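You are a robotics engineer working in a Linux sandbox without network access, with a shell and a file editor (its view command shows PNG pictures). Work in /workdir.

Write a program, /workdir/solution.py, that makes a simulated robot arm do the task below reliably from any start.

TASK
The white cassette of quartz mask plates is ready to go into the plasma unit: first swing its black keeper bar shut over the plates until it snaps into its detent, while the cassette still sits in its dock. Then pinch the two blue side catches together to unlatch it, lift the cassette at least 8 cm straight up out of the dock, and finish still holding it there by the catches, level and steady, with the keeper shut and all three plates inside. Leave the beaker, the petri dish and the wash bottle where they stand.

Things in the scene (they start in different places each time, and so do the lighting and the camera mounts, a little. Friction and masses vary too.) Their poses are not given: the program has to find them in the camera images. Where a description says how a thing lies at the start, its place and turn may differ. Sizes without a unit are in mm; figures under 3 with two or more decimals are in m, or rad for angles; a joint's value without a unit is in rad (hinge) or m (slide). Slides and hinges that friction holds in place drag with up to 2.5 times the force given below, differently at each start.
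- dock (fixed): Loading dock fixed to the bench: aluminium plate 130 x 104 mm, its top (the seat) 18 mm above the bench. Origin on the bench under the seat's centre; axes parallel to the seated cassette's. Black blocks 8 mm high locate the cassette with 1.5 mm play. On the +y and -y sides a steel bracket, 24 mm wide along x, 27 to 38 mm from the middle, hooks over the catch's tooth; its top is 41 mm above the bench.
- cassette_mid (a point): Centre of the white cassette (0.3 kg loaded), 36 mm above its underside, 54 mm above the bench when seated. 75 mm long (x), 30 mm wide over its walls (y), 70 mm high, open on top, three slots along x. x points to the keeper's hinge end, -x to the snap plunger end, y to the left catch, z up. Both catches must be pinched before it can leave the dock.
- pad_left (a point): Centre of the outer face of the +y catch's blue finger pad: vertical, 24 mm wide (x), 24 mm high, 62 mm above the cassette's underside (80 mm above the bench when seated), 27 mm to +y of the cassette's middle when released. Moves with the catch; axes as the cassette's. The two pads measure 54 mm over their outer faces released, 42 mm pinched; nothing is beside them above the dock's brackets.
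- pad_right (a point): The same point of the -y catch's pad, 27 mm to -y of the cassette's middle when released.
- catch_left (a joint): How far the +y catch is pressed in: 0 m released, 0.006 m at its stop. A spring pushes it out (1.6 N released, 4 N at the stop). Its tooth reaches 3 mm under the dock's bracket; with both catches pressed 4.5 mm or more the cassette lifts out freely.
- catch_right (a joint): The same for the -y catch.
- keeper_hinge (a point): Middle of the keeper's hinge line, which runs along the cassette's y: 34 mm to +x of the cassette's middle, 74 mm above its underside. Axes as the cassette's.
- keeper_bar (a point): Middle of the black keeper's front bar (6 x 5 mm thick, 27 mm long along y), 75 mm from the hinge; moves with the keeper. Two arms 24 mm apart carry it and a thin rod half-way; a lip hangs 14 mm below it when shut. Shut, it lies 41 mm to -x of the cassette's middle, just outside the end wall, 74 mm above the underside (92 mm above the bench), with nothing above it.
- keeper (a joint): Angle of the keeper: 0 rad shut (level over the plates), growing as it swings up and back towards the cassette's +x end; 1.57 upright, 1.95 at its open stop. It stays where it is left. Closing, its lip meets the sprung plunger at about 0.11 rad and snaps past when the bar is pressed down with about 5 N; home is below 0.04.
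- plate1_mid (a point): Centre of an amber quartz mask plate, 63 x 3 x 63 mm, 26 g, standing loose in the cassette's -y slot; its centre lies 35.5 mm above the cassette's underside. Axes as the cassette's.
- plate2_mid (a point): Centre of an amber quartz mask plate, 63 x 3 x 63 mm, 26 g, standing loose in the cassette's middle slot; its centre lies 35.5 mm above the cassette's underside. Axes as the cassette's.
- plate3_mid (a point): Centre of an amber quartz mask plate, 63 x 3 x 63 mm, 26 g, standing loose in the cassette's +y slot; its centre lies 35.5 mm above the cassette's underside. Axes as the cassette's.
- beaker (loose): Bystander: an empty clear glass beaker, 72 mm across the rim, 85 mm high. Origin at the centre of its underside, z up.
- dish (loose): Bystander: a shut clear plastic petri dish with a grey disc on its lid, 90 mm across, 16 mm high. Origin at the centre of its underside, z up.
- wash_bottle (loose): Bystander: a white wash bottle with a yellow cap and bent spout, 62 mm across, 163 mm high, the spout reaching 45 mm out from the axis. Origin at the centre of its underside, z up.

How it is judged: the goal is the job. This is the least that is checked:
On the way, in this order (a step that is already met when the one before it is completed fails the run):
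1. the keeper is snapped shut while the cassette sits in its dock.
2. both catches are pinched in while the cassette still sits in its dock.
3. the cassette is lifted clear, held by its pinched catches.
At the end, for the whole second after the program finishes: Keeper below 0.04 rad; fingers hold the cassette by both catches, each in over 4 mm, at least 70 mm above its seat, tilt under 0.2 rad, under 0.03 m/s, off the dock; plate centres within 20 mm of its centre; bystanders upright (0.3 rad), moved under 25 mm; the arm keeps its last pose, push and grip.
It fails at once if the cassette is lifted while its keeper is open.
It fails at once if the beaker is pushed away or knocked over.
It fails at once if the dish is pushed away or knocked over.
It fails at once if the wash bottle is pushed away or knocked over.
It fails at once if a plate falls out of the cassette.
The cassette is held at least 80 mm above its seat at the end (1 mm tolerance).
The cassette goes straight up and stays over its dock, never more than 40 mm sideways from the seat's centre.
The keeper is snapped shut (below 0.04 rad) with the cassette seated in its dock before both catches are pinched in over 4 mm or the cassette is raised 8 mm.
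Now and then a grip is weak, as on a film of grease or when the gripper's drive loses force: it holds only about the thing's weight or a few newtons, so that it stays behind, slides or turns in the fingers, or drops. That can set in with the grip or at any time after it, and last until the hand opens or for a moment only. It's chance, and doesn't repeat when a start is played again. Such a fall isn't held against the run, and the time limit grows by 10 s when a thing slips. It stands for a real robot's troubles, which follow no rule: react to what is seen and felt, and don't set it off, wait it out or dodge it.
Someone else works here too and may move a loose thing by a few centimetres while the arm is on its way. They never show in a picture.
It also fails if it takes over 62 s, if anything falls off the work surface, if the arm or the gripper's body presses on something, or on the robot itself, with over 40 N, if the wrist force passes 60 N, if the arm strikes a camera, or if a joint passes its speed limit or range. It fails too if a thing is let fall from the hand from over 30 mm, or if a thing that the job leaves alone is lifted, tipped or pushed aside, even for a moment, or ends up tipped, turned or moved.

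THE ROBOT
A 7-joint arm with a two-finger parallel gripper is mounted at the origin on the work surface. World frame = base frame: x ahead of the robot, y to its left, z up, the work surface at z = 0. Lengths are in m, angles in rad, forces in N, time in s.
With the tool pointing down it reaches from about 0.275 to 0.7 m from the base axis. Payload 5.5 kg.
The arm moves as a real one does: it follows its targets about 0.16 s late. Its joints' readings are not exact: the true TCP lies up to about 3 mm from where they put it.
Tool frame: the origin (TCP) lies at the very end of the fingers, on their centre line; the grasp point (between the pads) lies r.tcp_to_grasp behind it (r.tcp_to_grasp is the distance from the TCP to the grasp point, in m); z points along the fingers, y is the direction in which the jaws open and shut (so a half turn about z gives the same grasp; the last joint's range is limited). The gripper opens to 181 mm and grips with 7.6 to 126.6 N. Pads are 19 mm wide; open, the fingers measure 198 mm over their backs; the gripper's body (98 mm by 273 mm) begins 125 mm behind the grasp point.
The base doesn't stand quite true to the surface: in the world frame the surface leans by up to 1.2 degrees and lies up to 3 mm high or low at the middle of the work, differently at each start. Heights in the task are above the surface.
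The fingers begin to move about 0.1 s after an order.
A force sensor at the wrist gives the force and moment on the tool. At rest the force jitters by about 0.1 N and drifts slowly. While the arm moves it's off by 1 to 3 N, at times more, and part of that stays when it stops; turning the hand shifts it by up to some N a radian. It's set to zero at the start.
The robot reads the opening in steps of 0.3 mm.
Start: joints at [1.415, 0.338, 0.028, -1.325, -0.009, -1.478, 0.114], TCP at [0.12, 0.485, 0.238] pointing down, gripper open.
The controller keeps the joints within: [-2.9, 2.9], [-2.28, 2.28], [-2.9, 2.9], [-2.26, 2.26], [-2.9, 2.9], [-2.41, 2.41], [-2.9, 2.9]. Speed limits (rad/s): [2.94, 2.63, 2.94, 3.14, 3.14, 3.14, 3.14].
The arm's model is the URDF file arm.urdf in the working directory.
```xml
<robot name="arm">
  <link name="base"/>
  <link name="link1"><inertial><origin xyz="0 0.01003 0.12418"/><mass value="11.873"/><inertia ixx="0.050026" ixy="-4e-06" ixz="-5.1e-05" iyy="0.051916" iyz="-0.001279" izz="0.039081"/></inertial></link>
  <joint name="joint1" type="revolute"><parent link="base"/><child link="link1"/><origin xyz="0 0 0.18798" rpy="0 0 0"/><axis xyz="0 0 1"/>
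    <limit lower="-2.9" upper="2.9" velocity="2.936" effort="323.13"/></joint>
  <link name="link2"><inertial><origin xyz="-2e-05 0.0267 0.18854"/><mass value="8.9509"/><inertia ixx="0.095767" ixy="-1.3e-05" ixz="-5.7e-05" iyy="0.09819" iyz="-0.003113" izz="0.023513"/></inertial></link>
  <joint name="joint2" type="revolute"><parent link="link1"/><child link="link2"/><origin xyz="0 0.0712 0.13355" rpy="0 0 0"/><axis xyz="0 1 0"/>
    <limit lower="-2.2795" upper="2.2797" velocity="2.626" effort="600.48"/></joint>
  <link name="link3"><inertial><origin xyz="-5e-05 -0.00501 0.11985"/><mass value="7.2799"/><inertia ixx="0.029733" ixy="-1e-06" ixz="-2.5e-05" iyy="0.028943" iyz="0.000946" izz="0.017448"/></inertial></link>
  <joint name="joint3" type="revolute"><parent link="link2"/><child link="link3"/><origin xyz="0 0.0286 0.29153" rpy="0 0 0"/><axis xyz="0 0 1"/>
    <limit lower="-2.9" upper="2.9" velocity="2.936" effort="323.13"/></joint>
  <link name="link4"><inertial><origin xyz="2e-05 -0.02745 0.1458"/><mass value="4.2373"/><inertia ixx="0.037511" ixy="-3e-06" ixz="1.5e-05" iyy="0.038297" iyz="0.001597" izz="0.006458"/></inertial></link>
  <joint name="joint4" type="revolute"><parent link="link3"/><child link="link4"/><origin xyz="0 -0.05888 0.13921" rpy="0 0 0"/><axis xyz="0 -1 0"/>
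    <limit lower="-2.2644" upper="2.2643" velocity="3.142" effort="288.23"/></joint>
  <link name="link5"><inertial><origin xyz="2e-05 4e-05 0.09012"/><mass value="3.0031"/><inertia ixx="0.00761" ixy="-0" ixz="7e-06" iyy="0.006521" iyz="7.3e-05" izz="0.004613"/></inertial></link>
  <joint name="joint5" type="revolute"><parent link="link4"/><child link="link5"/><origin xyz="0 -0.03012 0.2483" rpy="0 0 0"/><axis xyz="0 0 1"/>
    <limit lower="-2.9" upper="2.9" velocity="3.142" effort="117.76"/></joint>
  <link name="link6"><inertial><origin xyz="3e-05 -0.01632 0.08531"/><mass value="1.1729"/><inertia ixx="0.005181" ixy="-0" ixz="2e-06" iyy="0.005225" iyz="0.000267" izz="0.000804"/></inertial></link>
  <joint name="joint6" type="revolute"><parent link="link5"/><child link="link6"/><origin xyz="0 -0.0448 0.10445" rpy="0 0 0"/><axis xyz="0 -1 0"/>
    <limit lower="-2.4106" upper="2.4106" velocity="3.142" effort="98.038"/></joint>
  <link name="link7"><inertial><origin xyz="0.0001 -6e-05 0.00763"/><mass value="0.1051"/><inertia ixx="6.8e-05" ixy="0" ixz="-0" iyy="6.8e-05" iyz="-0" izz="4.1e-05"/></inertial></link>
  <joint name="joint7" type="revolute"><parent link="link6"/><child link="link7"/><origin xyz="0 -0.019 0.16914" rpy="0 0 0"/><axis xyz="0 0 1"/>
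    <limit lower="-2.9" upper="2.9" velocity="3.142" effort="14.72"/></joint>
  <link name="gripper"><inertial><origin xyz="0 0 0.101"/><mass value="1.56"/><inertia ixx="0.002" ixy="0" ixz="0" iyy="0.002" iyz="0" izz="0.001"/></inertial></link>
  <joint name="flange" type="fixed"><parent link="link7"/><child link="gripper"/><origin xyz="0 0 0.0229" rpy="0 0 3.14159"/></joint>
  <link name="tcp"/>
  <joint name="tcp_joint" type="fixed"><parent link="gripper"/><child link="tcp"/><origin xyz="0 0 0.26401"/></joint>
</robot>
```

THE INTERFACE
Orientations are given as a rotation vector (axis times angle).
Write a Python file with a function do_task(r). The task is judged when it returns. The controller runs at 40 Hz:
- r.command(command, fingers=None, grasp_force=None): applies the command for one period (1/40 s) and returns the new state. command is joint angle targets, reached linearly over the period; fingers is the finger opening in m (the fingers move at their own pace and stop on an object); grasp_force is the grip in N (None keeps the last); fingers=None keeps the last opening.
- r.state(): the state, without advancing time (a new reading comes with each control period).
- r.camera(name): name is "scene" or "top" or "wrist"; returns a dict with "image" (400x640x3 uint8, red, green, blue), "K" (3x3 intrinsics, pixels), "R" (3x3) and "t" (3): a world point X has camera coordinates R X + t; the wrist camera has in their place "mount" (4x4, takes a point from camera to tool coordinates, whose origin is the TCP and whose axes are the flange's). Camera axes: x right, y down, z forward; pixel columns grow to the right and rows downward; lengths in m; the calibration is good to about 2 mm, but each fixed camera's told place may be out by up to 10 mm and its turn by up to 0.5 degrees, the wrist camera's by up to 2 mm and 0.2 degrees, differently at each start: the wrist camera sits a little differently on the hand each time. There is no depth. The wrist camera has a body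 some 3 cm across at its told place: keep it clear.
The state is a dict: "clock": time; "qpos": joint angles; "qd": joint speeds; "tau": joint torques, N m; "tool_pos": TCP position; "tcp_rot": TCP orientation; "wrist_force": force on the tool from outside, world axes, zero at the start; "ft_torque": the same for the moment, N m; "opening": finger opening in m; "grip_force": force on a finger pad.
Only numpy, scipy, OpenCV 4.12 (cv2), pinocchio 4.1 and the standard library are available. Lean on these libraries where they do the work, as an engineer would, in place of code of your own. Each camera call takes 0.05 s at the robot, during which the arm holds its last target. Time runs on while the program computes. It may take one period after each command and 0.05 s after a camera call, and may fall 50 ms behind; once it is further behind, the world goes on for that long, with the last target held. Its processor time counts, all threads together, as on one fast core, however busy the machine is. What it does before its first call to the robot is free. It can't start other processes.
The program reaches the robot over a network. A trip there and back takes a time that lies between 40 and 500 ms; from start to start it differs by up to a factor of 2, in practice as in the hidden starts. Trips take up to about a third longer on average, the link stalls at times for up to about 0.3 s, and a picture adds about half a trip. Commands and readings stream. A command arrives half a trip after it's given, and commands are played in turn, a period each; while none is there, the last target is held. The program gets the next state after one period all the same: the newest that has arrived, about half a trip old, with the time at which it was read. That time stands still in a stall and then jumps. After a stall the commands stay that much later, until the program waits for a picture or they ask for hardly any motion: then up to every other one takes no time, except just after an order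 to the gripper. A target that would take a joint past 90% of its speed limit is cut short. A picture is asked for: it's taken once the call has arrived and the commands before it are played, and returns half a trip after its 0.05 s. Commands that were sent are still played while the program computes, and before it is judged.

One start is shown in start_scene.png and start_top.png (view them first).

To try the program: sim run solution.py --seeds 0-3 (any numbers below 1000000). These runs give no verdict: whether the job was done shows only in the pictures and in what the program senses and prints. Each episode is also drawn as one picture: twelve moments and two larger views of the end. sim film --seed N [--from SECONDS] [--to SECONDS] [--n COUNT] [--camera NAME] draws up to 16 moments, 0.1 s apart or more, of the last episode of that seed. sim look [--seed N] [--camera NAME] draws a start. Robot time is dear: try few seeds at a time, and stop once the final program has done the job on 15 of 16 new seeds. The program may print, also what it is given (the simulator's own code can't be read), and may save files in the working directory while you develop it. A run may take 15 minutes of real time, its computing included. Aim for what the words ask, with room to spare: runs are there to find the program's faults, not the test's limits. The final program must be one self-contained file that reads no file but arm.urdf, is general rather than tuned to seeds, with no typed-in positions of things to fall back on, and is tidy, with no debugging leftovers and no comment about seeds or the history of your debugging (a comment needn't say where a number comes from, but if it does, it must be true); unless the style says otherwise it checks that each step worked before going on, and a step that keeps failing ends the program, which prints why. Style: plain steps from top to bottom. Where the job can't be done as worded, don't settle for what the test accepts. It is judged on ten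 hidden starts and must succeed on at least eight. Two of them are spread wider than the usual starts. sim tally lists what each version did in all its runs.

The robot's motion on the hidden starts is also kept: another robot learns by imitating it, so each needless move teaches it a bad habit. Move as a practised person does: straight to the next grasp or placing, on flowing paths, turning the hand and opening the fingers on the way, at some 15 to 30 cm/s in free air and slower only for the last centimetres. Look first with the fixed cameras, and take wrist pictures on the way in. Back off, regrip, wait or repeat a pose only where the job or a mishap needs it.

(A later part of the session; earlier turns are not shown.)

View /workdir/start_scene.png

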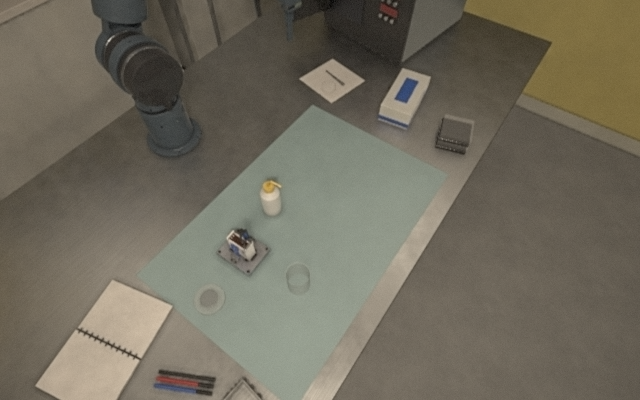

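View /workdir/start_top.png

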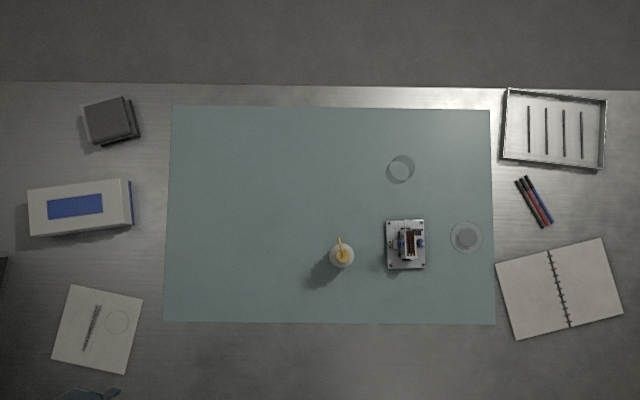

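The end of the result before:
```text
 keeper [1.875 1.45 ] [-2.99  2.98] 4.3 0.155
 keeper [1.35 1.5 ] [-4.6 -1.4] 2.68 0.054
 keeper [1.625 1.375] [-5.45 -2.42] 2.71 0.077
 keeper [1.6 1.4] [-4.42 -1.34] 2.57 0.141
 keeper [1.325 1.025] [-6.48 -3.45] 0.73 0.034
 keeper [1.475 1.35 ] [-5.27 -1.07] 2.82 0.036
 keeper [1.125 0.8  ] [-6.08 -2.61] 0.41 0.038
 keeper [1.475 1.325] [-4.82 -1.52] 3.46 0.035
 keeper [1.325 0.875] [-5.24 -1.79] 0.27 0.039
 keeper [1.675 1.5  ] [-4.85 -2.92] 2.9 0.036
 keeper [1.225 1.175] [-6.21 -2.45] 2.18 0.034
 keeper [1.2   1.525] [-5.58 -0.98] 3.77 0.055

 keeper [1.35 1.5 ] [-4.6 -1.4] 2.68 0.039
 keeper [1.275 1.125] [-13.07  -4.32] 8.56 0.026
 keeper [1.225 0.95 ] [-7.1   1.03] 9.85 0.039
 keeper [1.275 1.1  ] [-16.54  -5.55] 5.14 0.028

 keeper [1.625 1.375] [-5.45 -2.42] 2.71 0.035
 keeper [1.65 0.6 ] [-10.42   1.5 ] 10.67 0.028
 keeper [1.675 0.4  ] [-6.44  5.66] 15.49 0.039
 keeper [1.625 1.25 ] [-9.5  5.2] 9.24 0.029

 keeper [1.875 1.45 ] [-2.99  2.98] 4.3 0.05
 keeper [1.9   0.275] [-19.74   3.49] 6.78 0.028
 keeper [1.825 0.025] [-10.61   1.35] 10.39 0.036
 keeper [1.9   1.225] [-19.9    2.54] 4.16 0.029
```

```bash
cd /workdir; cat > solution.py <<'E'
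"""Shut the mask cassette's keeper, pinch its catches and lift it out of its dock."""
import cv2
import numpy as np
import pinocchio as pin
from scipy import ndimage, optimize
from scipy.spatial.transform import Rotation

cv2.setNumThreads(1)
MM = 0.001
PERIOD = 1 / 40


class Failed(Exception):
    """A step that cannot be completed."""


# ---------------------------------------------------------------- geometry
# A frame is (x, y, z, yaw). Points are given in the dock's frame, with the cassette seated.

def grid(xs, ys, zs):
    """All combinations of the coordinates (mm), as points in m."""
    return MM * np.stack(np.meshgrid(xs, ys, zs), -1).reshape(-1, 3)


SCREWS = grid([57, -57], [44, -44], [18.5])
PAD_TOPS = grid([0], [24.5, -24.5], [92])
PLATE_TOPS = grid(np.linspace(-25, 25, 6), [-7, 0, 7], [84])
PAD_MIDDLE = MM * np.array([0, 0, 80])
HINGE = MM * np.array([34, 0, 92])
# The keeper's bar, lip, rod and arms as boxes: along the arms, across them, out of their plane.
KEEPER_BOXES = np.array([grid([72, 78], [-13.5, 13.5], [-2.5, 2.5]),
                         grid([74, 77], [-8, 8], [-15, 0]),
                         grid([36, 39], [-12, 12], [-1.5, 1.5]),
                         grid([3, 75], [10.5, 13.5], [-1.5, 1.5]),
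                         grid([3, 75], [-13.5, -10.5], [-1.5, 1.5])])
HALF_TURN = np.array([0, 0, 0, np.pi])


def place(frame, points):
    """World positions of points given in a frame, or in each of several frames."""
    x, y, z, yaw = np.moveaxis(np.asarray(frame), -1, 0)[..., None]
    px, py, pz = np.moveaxis(np.asarray(points), -1, 0)
    c, s = np.cos(yaw), np.sin(yaw)
    return np.stack([x + c * px - s * py, y + s * px + c * py, z + pz], -1)


def keeper_axes(angle):
    """Rows: along the keeper's arms, across them, and out of its upper side."""
    c, s = np.cos(angle), np.sin(angle)
    return np.array([[-c, 0, s], [0, 1, 0], [s, 0, c]])


# ---------------------------------------------------------------- vision

class View:
    """A picture, split into brightness and colour layers, with its camera's pose."""

    def __init__(self, image, K, R, t):
        self.K, self.R, self.t, self.eye = K, R, t, -R.T @ t
        red, green, blue = cv2.split(image.astype(np.float32))
        self.grey = np.log((red + green + blue) / 3 + 10)
        self.blue = cv2.GaussianBlur((blue - np.maximum(red, green)) / (blue + 20), (0, 0), 1)
        self.amber = cv2.GaussianBlur((red - blue) / (red + 20), (0, 0), 1)

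    def pixels(self, points):
        p = (points @ self.R.T + self.t) @ self.K.T
        return p[..., :2] / p[..., 2:]

    def on_plane(self, pixels, z):
        rays = np.c_[pixels, np.ones(len(pixels))] @ np.linalg.inv(self.K).T @ self.R
        return self.eye + rays * (z - self.eye[2]) / rays[:, 2:]

    def sample(self, layer, points):
        uv = self.pixels(points)
        return ndimage.map_coordinates(layer, [uv[..., 1], uv[..., 0]], order=1, mode="nearest")


def dark_spots(view):
    """How much each pixel looks like a screw head, and the sub-pixel places of the peaks."""
    size = max(0.8, 2.4 * MM * view.K[0, 0] / view.eye[2])
    dark = cv2.GaussianBlur(view.grey, (0, 0), 2.5 * size) - cv2.GaussianBlur(view.grey, (0, 0), size)
    peaks = (dark == cv2.dilate(dark, np.ones((5, 5)))) & (dark > 0.07)
    v, u = np.argwhere(peaks[1:-1, 1:-1]).T + 1

    def vertex(before, after):
        return 0.5 * (before - after) / (before - 2 * dark[v, u] + after - 1e-9)

    return dark, np.c_[u + vertex(dark[v, u - 1], dark[v, u + 1]), v + vertex(dark[v - 1, u], dark[v + 1, u])]


def find_dock(view, near=None):
    """The dock's frame, up to a half turn: four screws around blue pads and amber plates. None if unseen."""
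    dark, spots = dark_spots(view)
    xy = view.on_plane(spots, SCREWS[0, 2])[:, :2]
    if near is not None:
        close = np.linalg.norm(xy - near[:2], axis=1) < 0.12
        spots, xy = spots[close], xy[close]
    diagonal = SCREWS[0] - SCREWS[3]
    gap = xy[:, None] - xy
    i, j = np.nonzero(np.triu(abs(np.linalg.norm(gap, axis=2) - np.linalg.norm(diagonal)) < 7 * MM))
    yaw = np.arctan2(gap[i, j, 1], gap[i, j, 0]) - np.arctan2(diagonal[1], diagonal[0])
    frames = np.c_[(xy[i] + xy[j]) / 2, np.zeros(len(i)), yaw]
    screws = view.sample(cv2.dilate(dark, None), place(frames, SCREWS)).min(1)
    pads = view.sample(cv2.dilate(view.blue, None), place(frames, PAD_TOPS)).min(1)
    plates = view.sample(view.amber, place(frames, PLATE_TOPS)).mean(1)
    score = np.clip(screws / 0.3, 0, 1) * np.clip(pads / 0.12, 0, 1) * np.clip(plates / 0.1, 0.2, 1)
    if score.max(initial=0) < 0.15:
        return None
    frame = frames[score.argmax()]
    seen = spots[np.linalg.norm(view.pixels(place(frame, SCREWS))[:, None] - spots, axis=2).argmin(1)]
    fit = optimize.least_squares(
        lambda f: np.r_[(view.pixels(place(f, SCREWS)) - seen).ravel(), f[2] / 0.03], frame, method="lm")
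    return fit.x if abs(fit.fun).max() < 1.2 else None


def find_keeper(view, frames, angles):
    """The frame and keeper angle, of those given, whose silhouette covers the most black."""
    corners = np.array([HINGE + KEEPER_BOXES @ keeper_axes(a) for a in angles])
    uv = np.array([view.pixels(place(frame, corners)) for frame in frames]).reshape(-1, len(KEEPER_BOXES), 8, 2)
    low = np.maximum(uv.min((0, 1, 2)), 0).astype(int)
    high = uv.max((0, 1, 2)).astype(int) + 2
    shade = (view.grey + 1.5 * abs(view.amber) + 2 * np.maximum(view.blue, 0))[low[1]:high[1], low[0]:high[0]]
    darkest, usual = np.percentile(shade, [3, 60])
    zoom = 3
    black = cv2.resize(np.clip(1.5 - 2.5 * (shade - darkest) / (usual - darkest), -1, 1), None, fx=zoom, fy=zoom)
    scores = []
    for boxes in ((uv - low + 0.5) * zoom).astype(np.int32):
        mask = np.zeros(black.shape, np.uint8)
        for box in boxes:
            cv2.fillConvexPoly(mask, cv2.convexHull(box), 1)
        scores.append(cv2.mean(black, mask)[0] * np.sqrt(cv2.countNonZero(mask)))
    frame, angle = divmod(np.argmax(scores), len(angles))
    return frames[frame], angles[angle]


# ---------------------------------------------------------------- arm
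# A hand pose is (x, y, z, yaw, lean): the TCP, and a turn of the downward hand about its jaw axis.

MODEL = pin.buildModelFromUrdf("arm.urdf")
DATA = MODEL.createData()
TCP = MODEL.getFrameId("tcp")
SHOULDER = np.array([0, 0, 0.3215])
WRIST_TO_TCP = 0.456
EASY_REACH = 0.745  # shoulder to wrist, with the elbow still well bent


def hand_axes(yaw, lean):
    return pin.rpy.rpyToMatrix(np.pi, -lean, yaw)


def hand_yaw(frame):
    """Jaws across the cassette, with the wrist camera on the side away from the base."""
    bearing = np.arctan2(frame[1], frame[0])
    return bearing + (frame[3] - bearing + np.pi / 2) % np.pi - np.pi / 2


def least_lean(frame, point):
    """The hand points straight down where it can, and leans outwards to reach far points."""
    for lean in np.arange(0, 0.6, 0.01):
        wrist = place(frame, point)[0] - WRIST_TO_TCP * hand_axes(hand_yaw(frame), lean)[:, 2]
        if np.linalg.norm(wrist - SHOULDER) < EASY_REACH:
            return lean
    raise Failed("the dock is out of reach")


def hand_pose(frame, point, lean):
    return np.r_[place(frame, point)[0], hand_yaw(frame), lean]


class Arm:
    """Streams hand poses to the robot and remembers the last one."""

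    def __init__(self, r):
        self.r = r
        self.state = r.state()
        self.q = np.array(self.state["qpos"])
        axes = Rotation.from_rotvec(self.state["tcp_rot"]).as_matrix()
        self.pose = np.r_[self.state["tool_pos"], np.arctan2(axes[1, 0], axes[0, 0]), np.arcsin(axes[2, 0])]

    def step(self, pose, fingers=None, force=None):
        """One period at the pose. Joint 3 keeps its angle, so the elbow stays up."""
        q, axes, free = self.q.copy(), hand_axes(*pose[3:]), [0, 1, 3, 4, 5, 6]
        for _ in range(10):
            J = pin.computeFrameJacobian(MODEL, DATA, q, TCP, pin.LOCAL_WORLD_ALIGNED)[:, free]
            now = pin.updateFramePlacement(MODEL, DATA, TCP)
            error = np.r_[pose[:3] - now.translation, pin.log3(axes @ now.rotation.T)]
            if abs(error).max() < 1e-5:
                break
            q[free] += np.linalg.solve(J.T @ J + 1e-6 * np.eye(6), J.T @ error)
        if abs(error).max() > 1e-4 or np.any(abs(q) > MODEL.upperPositionLimit - 0.02):
            raise Failed("the arm cannot reach the next pose")
        self.q, self.pose = q, np.array(pose)
        self.state = self.r.command(q, fingers, force)

    def move(self, legs, fingers=None, blend=0.3, until=None):
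        """Flow through (pose, speed) legs, rounding corners over `blend` s. True if `until` cut it short."""
        poses = np.array([self.pose] + [pose for pose, _ in legs])
        change = np.diff(poses, axis=0)
        spans = np.maximum(np.linalg.norm(change[:, :3], axis=1) / [speed for _, speed in legs],
                           abs(change[:, 3:]).max(1) / 1.2)
        times = np.r_[0, np.cumsum(spans)]
        ticks = np.arange(-blend / 2, times[-1] + blend / 2 + PERIOD, PERIOD)
        path = np.stack([np.interp(ticks, times, column) for column in poses.T], 1)
        window = np.hanning(2 * int(blend / 2 / PERIOD) + 1)
        for pose in ndimage.convolve1d(path, window / window.sum(), axis=0, mode="nearest")[2:]:
            self.step(pose, fingers)
            if until and until():
                return True
        return False

    def hold(self, seconds, fingers=None, force=None):
        for _ in range(round(seconds / PERIOD)):
            self.step(self.pose, fingers, force)

    def settle(self, within=3 * MM):
        """Let the arm catch up with its target."""
        for _ in range(40):
            if np.linalg.norm(self.state["tool_pos"] - self.pose[:3]) < within:
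                return
            self.step(self.pose)

    def wrist_view(self):
        self.settle()
        shot = self.r.camera("wrist")
        self.state = self.r.state()
        tool = pin.SE3(Rotation.from_rotvec(self.state["tcp_rot"]).as_matrix(), np.array(self.state["tool_pos"]))
        camera = np.linalg.inv(tool.homogeneous @ shot["mount"])
        return View(shot["image"], shot["K"], camera[:3, :3], camera[:3, 3])


# ---------------------------------------------------------------- steps
OPEN_ANGLES = np.arange(0, 1.96, 0.03)
PUSH_RADIUS = 57 * MM
FINGER_HALF_WIDTH = 9.5 * MM


def pushing_pose(dock, angle, lean):
    """The hand pose whose fingertips rest on the keeper's arms at this angle."""
    along, _, out = keeper_axes(angle)
    side = hand_axes(hand_yaw(dock) - dock[3], lean)[:, 0]
    return hand_pose(dock, HINGE + PUSH_RADIUS * along + (1.5 * MM + FINGER_HALF_WIDTH * abs(out @ side)) * out, lean)


def do_task(r):
    arm = Arm(r)
    top = View(**r.camera("top"))
    dock = find_dock(top)
    dock[2] = 0
    dock, angle = find_keeper(top, [dock, dock + HALF_TURN], OPEN_ANGLES)
    print(dock, angle)
    x = HINGE[0] - 0.075 * np.cos(angle + 0.25) + 0.01
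    lookout = np.array([x, 0, 0.205])
    lean0 = least_lean(dock, lookout + [0.01, 0, 0])
    lean1 = least_lean(dock, [0, 0, 0.175])
    arm.move([(hand_pose(dock, lookout, lean0), 0.28)], fingers=0.1, blend=0.7)
    view = arm.wrist_view()
    dock = find_dock(view, dock)
    dock, angle = find_keeper(view, [dock, dock + HALF_TURN], OPEN_ANGLES)
    print(dock, angle, lean0, lean1)
    angles = np.linspace(angle + 0.25, 0.2, 20)
    arc = [pushing_pose(dock, a, l) for a, l in zip(angles, np.linspace(lean0, lean1, 20))]
    arm.move([(arc[0], 0.12)] + [(p, 0.1) for p in arc[1:]], fingers=0.016)
    arm.hold(0.4)
    f0 = arm.state["wrist_force"][2]
    print(arm.move([(pushing_pose(dock, -0.1, lean1), 0.008)], until=lambda: arm.state["wrist_force"][2] - f0 > 14))
    arm.hold(0.5)
    arm.move([(arm.pose + [0, 0, 0.012, 0, 0], 0.1), (hand_pose(dock, [-0.012, 0, 0.11], lean1), 0.1)], fingers=0.072)
    arm.wrist_view()
    grasp = hand_pose(dock, PAD_MIDDLE, lean1)
    grasp[:3] += r.tcp_to_grasp * hand_axes(*grasp[3:])[:, 2]
    arm.move([(grasp + [0, 0, 0.02, 0, 0], 0.1), (grasp, 0.08)])
    arm.wrist_view()
    arm.hold(1.2, 0.034, 20)
    arm.wrist_view()
    arm.move([(grasp + [0, 0, 0.012, 0, 0], 0.04), (grasp + [0, 0, 0.1, 0, 0], 0.15)])
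    arm.hold(0.4)
    arm.wrist_view()
    r.camera("scene")
E
cat > dev/wrap.py <<'E'

_task = do_task
class _Log:
    def __init__(s, r): s.r=r; s.tcp_to_grasp=r.tcp_to_grasp; s.log=[]; s.pics=[]
    def state(s): return s.r.state()
    def command(s,q,fingers=None,grasp_force=None):
        fingers,grasp_force=_tamper(s,fingers,grasp_force)
        st=s.r.command(q,fingers,grasp_force); s.log.append((np.array(q),fingers,st)); return st
    def camera(s,n):
        c=s.r.camera(n); s.pics.append((n,c,s.r.state())); return c
def _tamper(s,f,g): return f,g
def do_task(r):
    import pickle,time
    L=_Log(r)
    try: _task(L)
    finally:
        n='data/r_%d.pkl'%(time.time_ns()//1000%10**11); print(n)
        pickle.dump(dict(log=L.log,pics=L.pics),open(n,'wb'))
E
cat > dev/go.sh <<'E'
cat solution.py dev/wrap.py $2 > dev/run.py; sim run dev/run.py --seeds $1
E
sh dev/go.sh 0-1
```

```text
seed 0: ran (16.26 s, 0.13 s of it while the program computed)
  peaks (forces smoothed over 0.04 s; joint_speed as a share of its limit): {'wrist_N': 34.22, 'joint_speed': 0.24}
  printed:
    [ 0.47229651 -0.00923085  0.         -0.58480664] 1.6199999999999999
    [ 4.67567291e-01 -1.06659106e-02  5.20067797e-04  2.56445456e+00] 1.95 0.0 0.0
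    False
    data/r_15339048102.pkl
seed 1: stopped at 9.10 s: the force at the wrist passed 60 N (9.1 s, 0.12 s of it while the program computed)
  peaks (forces smoothed over 0.04 s; joint_speed as a share of its limit): {'wrist_N': 62.13, 'joint_speed': 0.24}
  printed:
    [0.56256025 0.2056314  0.         0.53678633] 1.8599999999999999
    [ 0.5699231   0.19256076 -0.01523369  3.68903339] 1.95 0.06 0.0
    True
    data/r_15331216658.pkl
seed 0 drawn, picture: /workdir/pics/film_17_0.png
seed 1 drawn, picture: /workdir/pics/film_17_1.png
2 run
```

View /workdir/pics/film_17_1.png

```bash
cd /workdir; cat > dev/lib.py <<'E'
import sys;sys.path.insert(0,'.')
from solution import *
import pickle,glob
np.set_printoptions(precision=4,suppress=True,linewidth=200)
def load(n): return pickle.load(open(n if '/' in n else glob.glob('data/r_*%s.pkl'%n)[0],'rb'))
def mkview(p):
    n,c,s=p
    if n!='wrist': return View(**c)
    T=np.eye(4);T[:3,:3]=Rotation.from_rotvec(s['tcp_rot']).as_matrix();T[:3,3]=s['tool_pos']
    C=np.linalg.inv(T@c['mount']); return View(c['image'],c['K'],C[:3,:3],C[:3,3])
def fk(q):
    pin.framesForwardKinematics(MODEL,DATA,q); return DATA.oMf[TCP].translation.copy()
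def crops(d,z=4,box=(100,290,230,420)):
    return [cv2.resize(p[1]['image'][box[0]:box[1],box[2]:box[3]],None,fx=z,fy=z,interpolation=cv2.INTER_CUBIC) for p in d['pics'] if p[0]=='wrist']
E
cat > dev/t2.py <<'E'
from lib import *
a,b=load('8102'),load('6658')
c=crops(a,3)+crops(b,3)
cv2.imwrite('pics/z.png',np.vstack([np.hstack(c[:3]),np.hstack(c[3:6])])[...,::-1])
E
python dev/t2.py
```

View /workdir/pics/z.png

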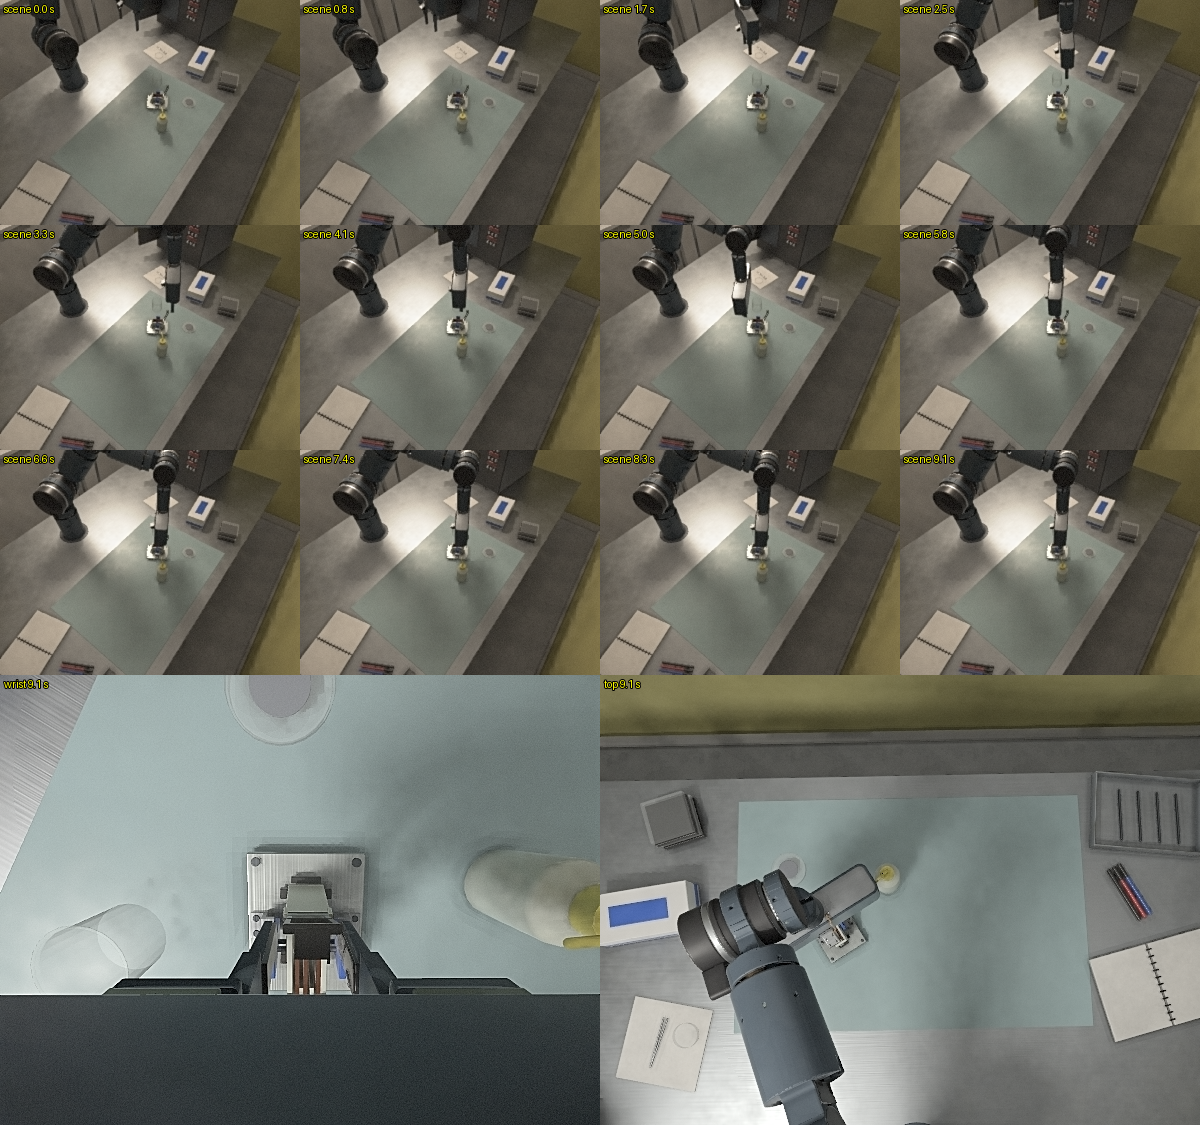

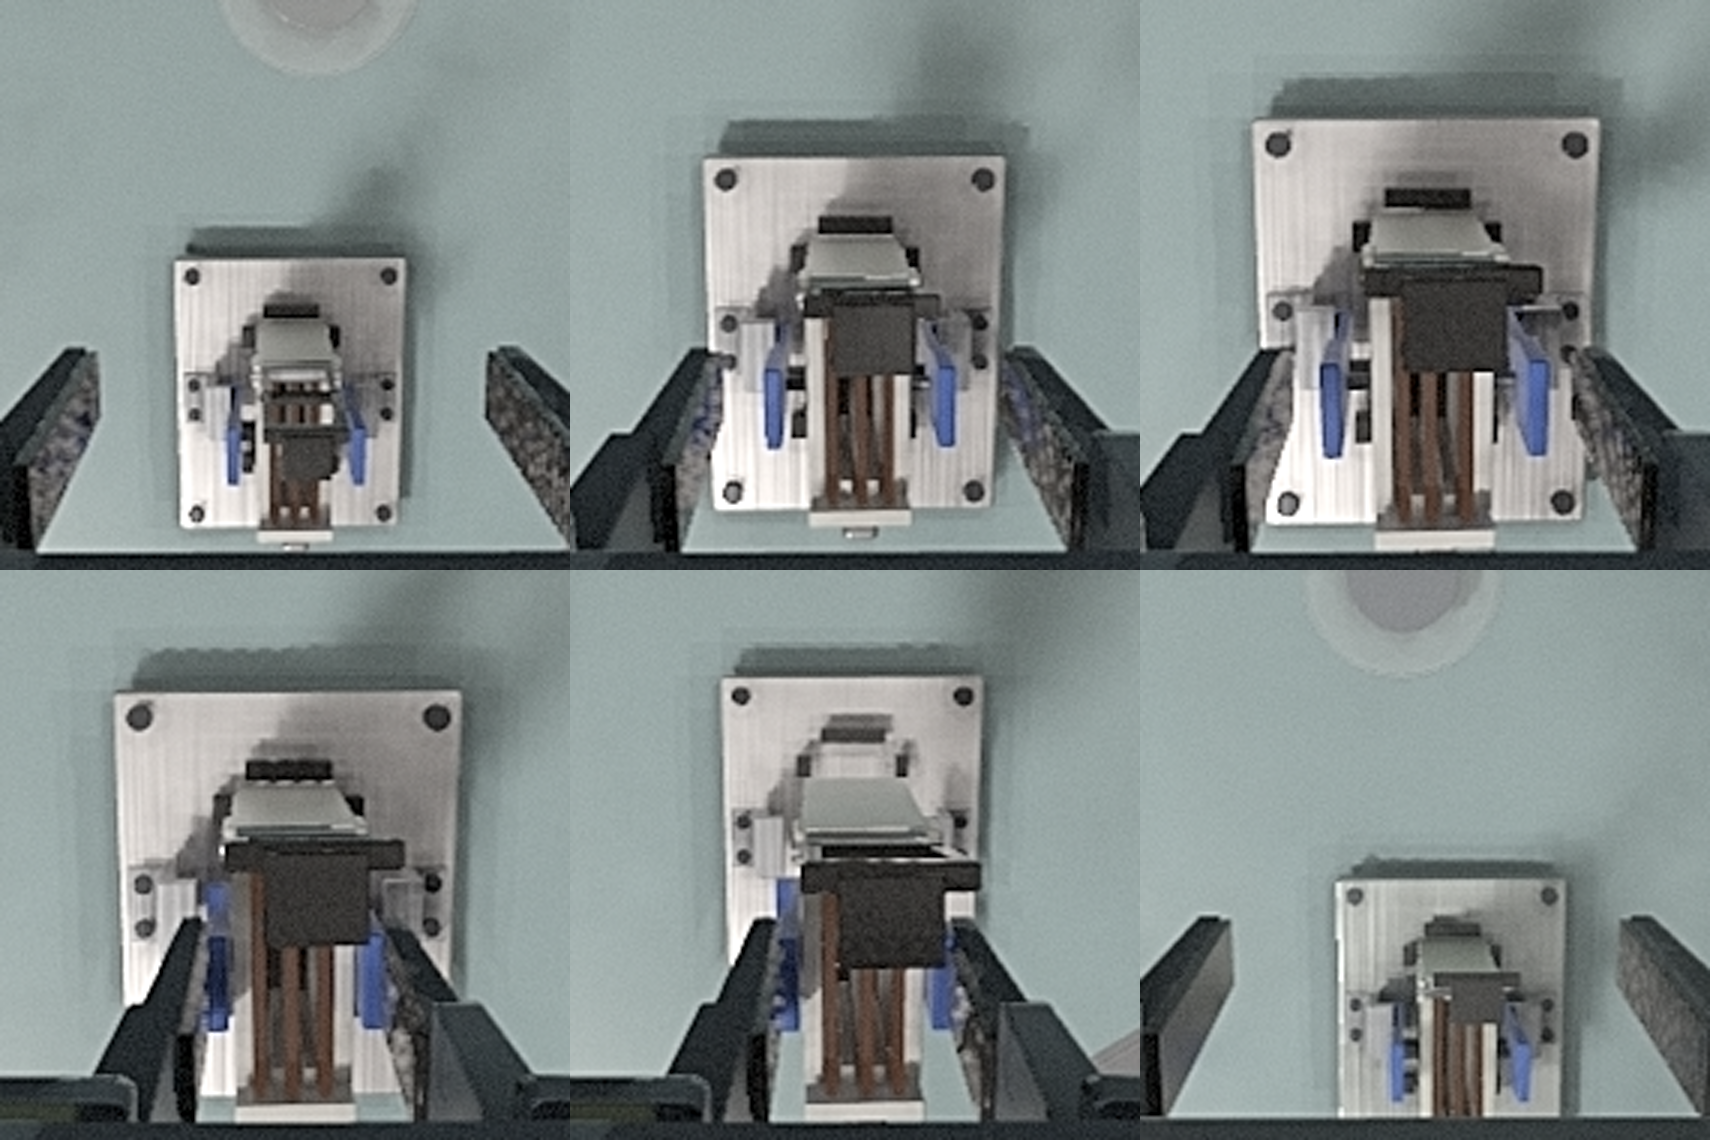

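```bash
cd /workdir; cat > dev/t3.py <<'E'
from lib import *
d=load(sys.argv[1]); t0,t1,st=float(sys.argv[2]),float(sys.argv[3]),int(sys.argv[4])
for q,f,s in [l for l in d['log'] if t0<=l[2]['clock']<=t1][::st]:
    p=fk(q);print('%.2f'%s['clock'],(p*1e3).round(1),((s['tool_pos']-p)*1e3).round(1),s['wrist_force'].round(1),s['ft_torque'].round(2),f,'%.1f %.1f'%(s['opening']*1e3,s['grip_force']))
E
python dev/t3.py 6658 8.2 10 1; echo; python dev/t3.py 8102 7.6 17 4
```

```text
8.22 [588.9 204.2  80.5] [ 0.9 -0.2  2. ] [-1.9 -1.2 22.7] [-0.42  0.6   0.01] None 16.1 10.7
8.24 [588.9 204.2  80.5] [ 0.9 -0.2  2. ] [-2.2 -1.4 24.5] [-0.49  0.65  0.01] None 16.1 11.5
8.27 [588.9 204.2  80.5] [ 1.  -0.2  2. ] [-2.4 -1.6 25.5] [-0.52  0.68  0.01] None 16.1 12.0
8.29 [588.9 204.2  80.5] [ 1.1 -0.2  2. ] [-2.5 -1.7 26.4] [-0.54  0.7   0.02] None 16.1 12.3
8.31 [588.9 204.2  80.5] [ 1.1 -0.2  1.9] [-2.5 -1.8 26.5] [-0.55  0.71  0.01] None 16.1 12.4
8.34 [588.9 204.2  80.5] [ 1.2 -0.2  1.9] [-2.4 -2.  26.8] [-0.56  0.76  0.02] None 16.1 12.6
8.36 [588.9 204.2  80.5] [ 1.2 -0.2  1.9] [-2.5 -2.1 26.9] [-0.59  0.75 -0.  ] None 16.1 12.7
8.39 [588.9 204.2  80.5] [ 1.2 -0.2  1.9] [-2.6 -2.1 27.4] [-0.59  0.77  0.01] None 16.1 12.8
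8.42 [588.9 204.2  80.5] [ 1.2 -0.2  1.9] [-2.7 -2.  27.7] [-0.6   0.77  0.  ] None 16.1 12.9
8.44 [588.9 204.2  80.5] [ 1.2 -0.2  1.9] [-2.8 -1.9 27.6] [-0.6   0.77  0.  ] None 16.1 13.0
8.47 [588.9 204.2  80.5] [ 1.3 -0.2  1.9] [-2.7 -2.1 27.8] [-0.59  0.77  0.  ] None 16.1 13.0
8.49 [588.9 204.2  80.5] [ 1.3 -0.2  1.9] [-2.6 -2.  27.8] [-0.6   0.78  0.02] None 16.1 13.0
8.52 [588.9 204.2  80.5] [ 1.3 -0.2  1.9] [-2.8 -2.  28. ] [-0.6   0.79  0.  ] None 16.1 13.1
8.53 [588.9 204.2  80.5] [ 1.3 -0.2  1.9] [-2.8 -2.1 27.9] [-0.62  0.78 -0.  ] None 16.1 13.1
8.57 [588.9 204.2  80.5] [ 1.3 -0.2  1.9] [-2.8 -2.1 27.9] [-0.62  0.79 -0.  ] None 16.1 13.1
8.59 [588.9 204.2  80.5] [ 1.3 -0.2  1.9] [-2.7 -2.1 28. ] [-0.62  0.79  0.  ] None 16.1 13.1
8.62 [588.9 204.2  80.5] [ 1.3 -0.2  1.9] [-2.8 -2.1 28. ] [-0.61  0.78 -0.  ] 0.072 16.1 13.1
8.64 [588.9 204.2  80.5] [ 1.3 -0.2  1.9] [-2.8 -2.1 28. ] [-0.63  0.78  0.  ] 0.072 16.1 13.1
8.67 [588.9 204.2  80.7] [ 1.3 -0.2  1.6] [-2.9 -2.  28. ] [-0.6   0.79  0.01] 0.072 16.1 13.1
8.69 [588.9 204.2  81.3] [ 1.3 -0.2  1.1] [-2.8 -2.1 28. ] [-0.63  0.8   0.01] 0.072 16.1 13.1
8.72 [588.9 204.2  82.3] [ 1.3 -0.2  0.1] [-2.8 -2.  28. ] [-0.62  0.8  -0.  ] 0.072 16.1 13.1
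8.74 [588.9 204.1  83.8] [ 1.3 -0.2 -1.4] [-2.8 -2.1 28. ] [-0.61  0.8   0.01] 0.072 16.1 13.1
8.77 [588.9 204.1  85.7] [ 1.4 -0.1 -3.3] [-2.6 -2.  27.8] [-0.59  0.77 -0.  ] 0.072 16.4 13.0
8.79 [588.6 204.   87.7] [ 1.6  0.1 -5.4] [-1.9  1.  18.5] [0.15 0.62 0.03] 0.072 18.5 8.4
8.82 [588.1 203.6  89.7] [ 2.1  0.4 -7.3] [ 0.  -2.9 16.2] [-0.43  0.09  0.02] 0.072 21.9 7.4
8.84 [587.2 203.1  91.3] [ 2.9  1.1 -9.1] [-2.2  3.3 -0.2] [0.42 0.25 0.01] 0.072 26.4 0.1
8.87 [585.9 202.3  92.6] [  4.2   1.8 -10.4] [-1.6 -1.9 -2.5] [-0.25  0.16  0.03] 0.072 31.0 15.8
8.89 [584.4 201.4  93.4] [  5.7   2.8 -11.2] [-0.7  0.6 -1.9] [0.08 0.07 0.  ] 0.072 35.9 35.6
8.92 [582.9 200.5  94. ] [  6.9   3.8 -11.8] [-2.9  8.1 -3.6] [ 2.15  0.71 -0.08] 0.072 40.7 62.2
8.94 [581.7 199.7  94.4] [  7.5   4.1 -12.2] [-0.5  3.5  0.5] [ 1.16  0.15 -0.07] 0.072 41.3 63.8
8.97 [580.9 199.2  94.6] [  7.4   4.2 -12.3] [4.1 2.2 0.9] [ 0.44 -1.27  0.01] 0.072 42.0 63.5
8.99 [580.4 198.9  94.7] [  6.9   3.9 -12.2] [ 2.  -0.7 -3. ] [-0.25 -0.74  0.01] 0.072 42.0 63.2
9.02 [580.2 198.8  94.8] [  6.3   3.7 -11.5] [ 0.6 -3.1 -7.7] [-0.84 -0.53  0.02] 0.072 42.3 63.0
9.04 [580.2 198.8  94.8] [  5.9   3.5 -10.4] [ 1.6 -2.4 -6.6] [-0.75 -0.61  0.02] 0.072 42.6 63.1
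9.07 [580.2 198.8  94.8] [ 5.3  3.2 -9.6] [  7.6  -6.5 -62.7] [-1.72 -2.65  0.1 ] 0.072 42.6 61.7

7.61 [485.7 -22.5 102.2] [-0.1  0.1  1.9] [ 0.8 -0.9 -0.3] [-0.05 -0.03 -0.01] None 16.1 0.0
7.70 [485.8 -22.5 101.4] [-0.1  0.1  1.8] [ 0.8 -0.8 -0.3] [-0.06 -0.03 -0.02] None 16.1 0.0
7.81 [485.9 -22.6 100.6] [-0.1  0.2  1.7] [ 0.9 -0.8 -0.3] [-0.05 -0.01 -0.01] None 16.1 0.0
7.91 [485.9 -22.6  99.8] [-0.1  0.2  1.7] [ 0.7 -0.4 -0. ] [-0.02 -0.02 -0.02] None 16.1 0.0
8.00 [486.  -22.7  99. ] [-0.1 -0.1  1.8] [ 0.6 -1.   0. ] [-0.05 -0.02 -0.01] None 16.1 0.0
8.11 [486.1 -22.7  98.2] [-0.1 -0.1  1.7] [ 0.8 -0.9  0. ] [-0.05 -0.02 -0.  ] None 16.1 0.0
8.20 [486.1 -22.8  97.4] [-0.1 -0.1  1.8] [ 0.6 -1.   0. ] [-0.05 -0.04 -0.02] None 16.1 0.0
8.30 [486.2 -22.8  96.6] [-0.1 -0.   1.8] [ 0.6 -1.2  0.2] [-0.06 -0.02  0.01] None 16.1 0.0
8.40 [486.3 -22.8  95.8] [-0.1 -0.   1.8] [ 0.3 -1.3  0.2] [-0.05 -0.01 -0.  ] None 16.1 0.0
8.51 [486.3 -22.9  95. ] [-0.1 -0.   1.7] [ 0.5 -0.8  0.1] [-0.04 -0.02 -0.02] None 16.1 0.0
8.61 [486.4 -22.9  94.2] [-0.1  0.   1.7] [ 0.3 -1.4  0.1] [-0.08  0.   -0.01] None 16.1 0.1
8.70 [486.5 -23.   93.4] [-0.2  0.   1.8] [ 0.1 -1.4  0.4] [-0.09  0.04 -0.02] None 16.1 0.2
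8.80 [486.5 -23.   92.6] [-0.2  0.   1.8] [ 0.3 -1.3  0.2] [-0.09  0.03 -0.02] None 16.1 0.2
8.91 [486.6 -23.1  91.8] [-0.1  0.1  1.7] [ 0.3 -1.4  0.2] [-0.1   0.02 -0.01] None 16.1 0.1
9.00 [486.7 -23.1  91. ] [-0.1  0.1  1.8] [ 0.2 -1.5  0.3] [-0.09  0.01 -0.01] None 16.1 0.1
9.10 [486.7 -23.1  90.2] [-0.1  0.1  1.8] [ 0.1 -1.3 -0.1] [-0.07  0.   -0.01] None 16.1 0.0
9.21 [486.8 -23.2  89.5] [-0.1  0.1  1.6] [ 0.1 -1.5  0. ] [-0.06  0.   -0.01] None 16.1 0.0
9.30 [486.8 -23.2  89.3] [-0.1  0.1  1.2] [ 0.3 -1.3  0.2] [-0.06  0.   -0.01] None 16.1 0.0
9.39 [486.8 -23.2  89.3] [-0.1  0.1  0.5] [ 0.3 -1.   0.2] [-0.03  0.   -0.02] None 16.1 0.0
9.45 [486.8 -23.2  89.3] [-0.1  0.1  0.2] [ 0.3 -1.1  0. ] [-0.06  0.02 -0.01] None 16.1 0.0
9.61 [486.8 -23.2  89.3] [-0.1  0.1 -0. ] [ 0.3 -1.2  0.2] [-0.04  0.06 -0.01] None 16.1 0.1
9.71 [486.8 -23.2  89.3] [-0.   0.1 -0. ] [ 0.1 -1.2  0.2] [-0.04  0.08 -0.02] None 16.1 0.2
9.81 [486.8 -23.2  89.3] [-0.   0.1 -0. ] [ 0.  -1.3  0.3] [-0.03  0.1  -0.02] None 16.1 0.2
9.91 [486.8 -23.2  89.3] [-0.   0.1 -0. ] [-0.  -1.3  0.3] [-0.06  0.1  -0.02] 0.072 16.1 0.2
10.01 [486.8 -23.2  91.1] [-0.   0.1 -1.8] [ 0.  -1.3  0.4] [-0.05  0.11 -0.02] 0.072 16.1 0.2
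10.10 [486.2 -22.8  98.9] [ 0.6 -0.4 -9.7] [ 0.3 -1.2  0.1] [ 0.    0.   -0.01] 0.072 19.5 0.1
10.21 [481.8 -19.9 106.3] [  4.6  -3.2 -17.1] [ 1.6 -1.  -0.1] [-0.04 -0.19 -0.  ] 0.072 39.5 0.0
10.30 [478.  -17.4 110.2] [  2.7  -6.2 -19.2] [ 0.5 -1.9 -2. ] [-0.39 -0.12 -0.04] 0.072 59.3 0.6
10.39 [477.6 -17.2 110.5] [  1.3  -6.2 -12.5] [ 0.5 -1.  -0.8] [-0.07 -0.02 -0.  ] 0.072 70.2 0.0
10.50 [477.6 -17.2 110.5] [ 1.3 -3.7 -3.2] [ 0.3 -1.1  1.2] [-0.04  0.01 -0.01] None 71.7 0.0
10.77 [477.6 -17.2 110.5] [ 0.9 -0.9  0.9] [ 0.4 -1.2  0.3] [-0.05 -0.01 -0.01] None 72.0 0.0
10.87 [476.9 -16.7 108.9] [ 1.5 -1.2  2.5] [ 0.5 -1.2  0.2] [-0.04 -0.01 -0.  ] None 72.0 0.0
10.97 [473.5 -14.6 101.8] [ 4.8 -3.3  9.6] [ 0.5 -1.2  0.1] [-0.06 -0.02  0.  ] None 72.0 0.0
11.07 [469.6 -12.   93.1] [ 9.  -5.1 17.8] [ 0.8 -1.4  1. ] [-0.09 -0.03 -0.01] None 72.0 0.0
11.17 [467.7 -10.7  84.7] [ 9.  -4.3 20.2] [ 0.3 -1.  -0.1] [-0.07 -0.07 -0.01] None 72.0 0.0
11.27 [467.6 -10.7  76.7] [ 3.8 -2.1 19.4] [-0.6 -1.   0.2] [-0.05  0.06 -0.01] None 72.0 0.0
11.36 [467.6 -10.7  70.4] [ 1.3 -0.6 17.8] [-0.2 -1.1 -0.1] [-0.04  0.03 -0.01] None 72.0 0.0
11.47 [467.6 -10.7  69. ] [0.6 0.  9.8] [ 0.3 -1.3 -1. ] [-0.04 -0.01  0.  ] None 72.0 0.0
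11.57 [467.6 -10.7  69. ] [-0.5  0.   2.9] [ 0.3 -0.9 -0.9] [-0.04 -0.02 -0.01] None 72.0 0.0
11.81 [467.6 -10.7  69. ] [-0.   0.2 -0.2] [ 0.7 -1.2  0. ] [-0.06 -0.02 -0.01] 0.034 72.0 0.0
11.92 [467.6 -10.7  69. ] [-0.1  0.2 -0.3] [ 0.8 -1.2 -0. ] [-0.05 -0.04 -0.01] 0.034 68.4 0.0
12.01 [467.6 -10.7  69. ] [-0.1  0.1 -0.3] [ 0.5 -1.2  2.7] [-0.04  0.01 -0.01] 0.034 52.0 2.1
12.12 [467.6 -10.7  69. ] [-0.1  0.1 -0.2] [-3.6 -2.9 33.5] [-0.49  1.24  0.07] 0.034 40.1 20.3
12.22 [467.6 -10.7  69. ] [-0.1  0.1 -0.2] [-3.4 -2.7 33.9] [-0.56  1.22  0.08] 0.034 40.1 20.1
12.32 [467.6 -10.7  69. ] [-0.1  0.1 -0.2] [-3.3 -2.8 33.8] [-0.55  1.23  0.06] 0.034 40.1 20.2
12.41 [467.6 -10.7  69. ] [-0.1  0.1 -0.2] [-3.4 -2.8 33.8] [-0.54  1.23  0.07] 0.034 40.1 20.1
12.51 [467.6 -10.7  69. ] [-0.1  0.1 -0.2] [-3.3 -2.7 33.8] [-0.54  1.21  0.09] 0.034 40.1 20.1
12.61 [467.6 -10.7  69. ] [-0.1  0.1 -0.2] [-3.3 -2.8 33.9] [-0.55  1.22  0.08] 0.034 40.1 20.2
12.71 [467.6 -10.7  69. ] [-0.1  0.1 -0.2] [-3.3 -2.8 33.9] [-0.54  1.22  0.07] 0.034 40.1 20.1
12.81 [467.6 -10.7  69. ] [-0.1  0.1 -0.2] [-3.2 -2.6 33.9] [-0.54  1.22  0.08] 0.034 40.1 20.1
12.91 [467.6 -10.7  69. ] [-0.1  0.1 -0.2] [-3.3 -2.8 33.9] [-0.55  1.24  0.08] 0.034 40.1 20.2
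13.16 [467.6 -10.7  69.3] [-0.1  0.1 -0.6] [-3.3 -2.9 33.9] [-0.55  1.23  0.06] None 40.1 20.2
13.27 [467.6 -10.7  72. ] [-0.1  0.1 -3.3] [-3.3 -2.8 33.9] [-0.55  1.22  0.06] None 40.1 20.2
13.36 [467.6 -10.7  76. ] [-0.1  0.1 -7.2] [-3.4 -2.7 33.9] [-0.55  1.23  0.08] None 40.1 20.1
13.46 [467.6 -10.7  80.9] [ -0.4   0.1 -11.9] [ 3.9 -1.4 10.4] [-0.17 -0.89  0.  ] None 39.5 20.1
13.57 [467.6 -10.7  92.3] [ -3.6  -0.2 -21.8] [ 4.3 -0.3 -6. ] [ 0.24 -1.63 -0.11] None 39.2 20.1
13.66 [467.6 -10.7 107.3] [ -3.9  -0.3 -31.3] [ 3.8  0.7 -5.5] [ 0.65 -1.16 -0.09] None 39.2 20.0
13.76 [467.6 -10.7 122.3] [ -4.3  -0.7 -35.5] [-0.1 -1.4 -4.4] [-0.08  0.06 -0.02] None 39.2 19.9
13.86 [467.6 -10.7 137.3] [ -2.7  -0.8 -35.9] [ 0.2 -0.9 -3.1] [-0.03 -0.06 -0.01] None 39.2 19.9
13.97 [467.6 -10.7 152.3] [ -2.1  -1.  -34.5] [-0.3 -0.9 -2.4] [-0.04 -0.02 -0.  ] None 39.2 19.9
14.07 [467.6 -10.7 165.2] [ -2.   -0.8 -32.6] [ 0.4 -0.6 -2.9] [-0.03 -0.01 -0.01] None 39.2 19.9
14.17 [467.6 -10.7 169. ] [ -1.8  -0.8 -21.5] [ 0.3 -0.8 -2.2] [-0.04 -0.   -0.01] None 39.2 19.9
14.26 [467.6 -10.7 169. ] [ -1.   -0.7 -10. ] [ 0.4 -1.3 -2.4] [-0.06 -0.   -0.01] None 39.2 19.9
14.37 [467.6 -10.7 169. ] [-0.2 -0.3 -2.9] [ 0.6 -1.  -2.3] [-0.03 -0.05 -0.01] None 39.2 19.9
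14.47 [467.6 -10.7 169. ] [-0.7 -0.1 -1.5] [ 0.5 -1.3 -3.1] [-0.04  0.   -0.02] None 39.2 19.9
14.57 [467.6 -10.7 169. ] [-0.8 -0.  -1.1] [ 0.4 -1.5 -3.2] [-0.05 -0.   -0.01] None 39.2 19.9
```

```bash
cd /workdir; python - <<'E'
s=open('solution.py').read()
s=s[:s.index('# ---------------------------------------------------------------- steps')]
s=s.replace('''def least_lean(frame, point):
    """The hand points straight down where it can, and leans outwards to reach far points."""
    for lean in np.arange(0, 0.6, 0.01):
        wrist = place(frame, point)[0] - WRIST_TO_TCP * hand_axes(hand_yaw(frame), lean)[:, 2]
        if np.linalg.norm(wrist - SHOULDER) < EASY_REACH:
            return lean
    raise Failed("the dock is out of reach")


def hand_pose(frame, point, lean):
    return np.r_[place(frame, point)[0], hand_yaw(frame), lean]
''','''def hand_pose(frame, point, lean):
    return np.r_[place(frame, point)[0], hand_yaw(frame), lean]


def advanced(pose, distance):
    """The pose moved along its fingers."""
    return pose + np.r_[distance * hand_axes(*pose[3:])[:, 2], 0, 0]


def raised(pose, height):
    return pose + [0, 0, height, 0, 0]


def least_lean(pose_at):
    """The hand points straight down where it can, and leans outwards to reach a far pose_at(lean)."""
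    for lean in np.arange(0, 0.6, 0.01):
        if np.linalg.norm(advanced(pose_at(lean), -WRIST_TO_TCP)[:3] - SHOULDER) < EASY_REACH:
            return lean
    raise Failed("the dock is out of reach")
''')
s=s.replace('''        return View(shot["image"], shot["K"]''','''        return View(shot["image"][:BODY_ROW], shot["K"]''')
s=s.replace('''EASY_REACH =''','''BODY_ROW = 279  # below this row, wrist pictures show only the gripper's body
EASY_REACH =''')
s=s.replace('''def move(self, legs, fingers=None, blend=0.3, until=None):''','''def move(self, legs, fingers=None, fingers_after=0.0, blend=0.3, until=None):''')
s=s.replace('''        for pose in ndimage.convolve1d(path, window / window.sum(), axis=0, mode="nearest")[2:]:
            self.step(pose, fingers)
''','''        for tick, pose in enumerate(ndimage.convolve1d(path, window / window.sum(), axis=0, mode="nearest")[2:]):
            self.step(pose, fingers if tick * PERIOD >= fingers_after else None)
''')
s+='''# ---------------------------------------------------------------- steps
OPEN_ANGLES = np.arange(0, 1.96, 0.03)
FINGER_HALF_WIDTH = 9.5 * MM


def pushing_pose(dock, angle, lean):
    """The hand pose that holds the keeper at this angle: the fingers' sides behind its bar
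    while it stands up, then their tips on its arms, next to the bar."""
    side, _, down = hand_axes(hand_yaw(dock) - dock[3], lean).T
    along, _, out = keeper_axes(min(angle, np.arctan2(-down[2], down[0])))
    bar = HINGE + 75 * MM * keeper_axes(angle)[0]
    return hand_pose(dock, bar - 18 * MM * along + (1.5 * MM + FINGER_HALF_WIDTH * abs(out @ side)) * out, lean)


def do_task(r):
    arm = Arm(r)
    top = View(**r.camera("top"))
    dock = find_dock(top)
    dock[2] = 0
    dock, angle = find_keeper(top, [dock, dock + HALF_TURN], OPEN_ANGLES)
    print(dock, angle)
    lean0 = least_lean(lambda lean: advanced(pushing_pose(dock, angle + 0.25, lean), -0.05))
    lean1 = least_lean(lambda lean: hand_pose(dock, [0, 0, 0.175], lean))
    lookout = advanced(hand_pose(dock, [0.025, 0, 0.085], lean0), -0.12)
    arm.hold(PERIOD, 0.1, 9)
    arm.move([(lookout, 0.28)], blend=0.7)
    view = arm.wrist_view()
    dock = find_dock(view, dock)
    dock, angle = find_keeper(view, [dock, dock + HALF_TURN], OPEN_ANGLES)
    print(dock, angle, lean0, lean1)
    angles = np.linspace(angle + 0.25, 0.18, 20)
    arc = [pushing_pose(dock, a, l) for a, l in zip(angles, np.linspace(lean0, lean1, 20))]
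    arm.move([(advanced(arc[0], -0.04), 0.15), (arc[0], 0.12)] + [(p, 0.1) for p in arc[1:]], fingers=0.016)
    f0 = arm.state["wrist_force"][2]
    home = pushing_pose(dock, 0, lean1)
    for _ in range(200):
        z = max(arm.pose[2] - 0.012 * PERIOD, min(arm.pose[2], arm.state["tool_pos"][2] - 2 * MM))
        arm.step(np.r_[arm.pose[:2], z, arm.pose[3:]])
        if arm.state["wrist_force"][2] - f0 > 14 or z < home[2] - 0.007:
            break
    print("contact", arm.state["clock"], arm.state["tool_pos"][2] - home[2])
    arm.move([(raised(arm.pose, 0.012), 0.1), (hand_pose(dock, [-0.012, 0, 0.11], lean1), 0.1)], fingers=0.072, fingers_after=0.25)
    arm.wrist_view()
    grasp = advanced(hand_pose(dock, PAD_MIDDLE, lean1), r.tcp_to_grasp)
    arm.move([(raised(grasp, 0.02), 0.1), (grasp, 0.08)])
    arm.wrist_view()
    arm.hold(0.8, 0.034, 9)
    arm.wrist_view()
    arm.move([(raised(grasp, 0.012), 0.03), (raised(grasp, 0.1), 0.15)])
    arm.hold(0.4, None, 20)
    arm.wrist_view()
    r.camera("scene")
'''
open('solution.py','w').write(s)
E
sh dev/go.sh 0-1
```

```text
seed 0: ran (13.62 s)
  peaks (forces smoothed over 0.04 s; joint_speed as a share of its limit): {'wrist_N': 34.41, 'joint_speed': 0.25}
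  printed:
    [ 0.47229651 -0.00923085  0.         -0.58480664] 1.6199999999999999
    [ 0.46784566 -0.0107693   0.00160125 -0.57661718] 1.65 0.0 0.0
    contact 7.425 -0.0005043378131011911
    data/r_15466227366.pkl
seed 1: ran (13.8 s, 0.07 s of it while the program computed)
  peaks (forces smoothed over 0.04 s; joint_speed as a share of its limit): {'wrist_N': 27.1, 'joint_speed': 0.21}
  printed:
    [0.56256025 0.2056314  0.         0.53678633] 1.8599999999999999
    [ 5.71531011e-01  1.94774799e-01 -2.37859188e-04  5.39636571e-01] 1.89 0.03 0.0
    contact 7.8083 -0.00048519613992537014
    data/r_15466588847.pkl
seed 0 drawn, picture: /workdir/pics/film_19_0.png
seed 1 drawn, picture: /workdir/pics/film_19_1.png
2 run
```

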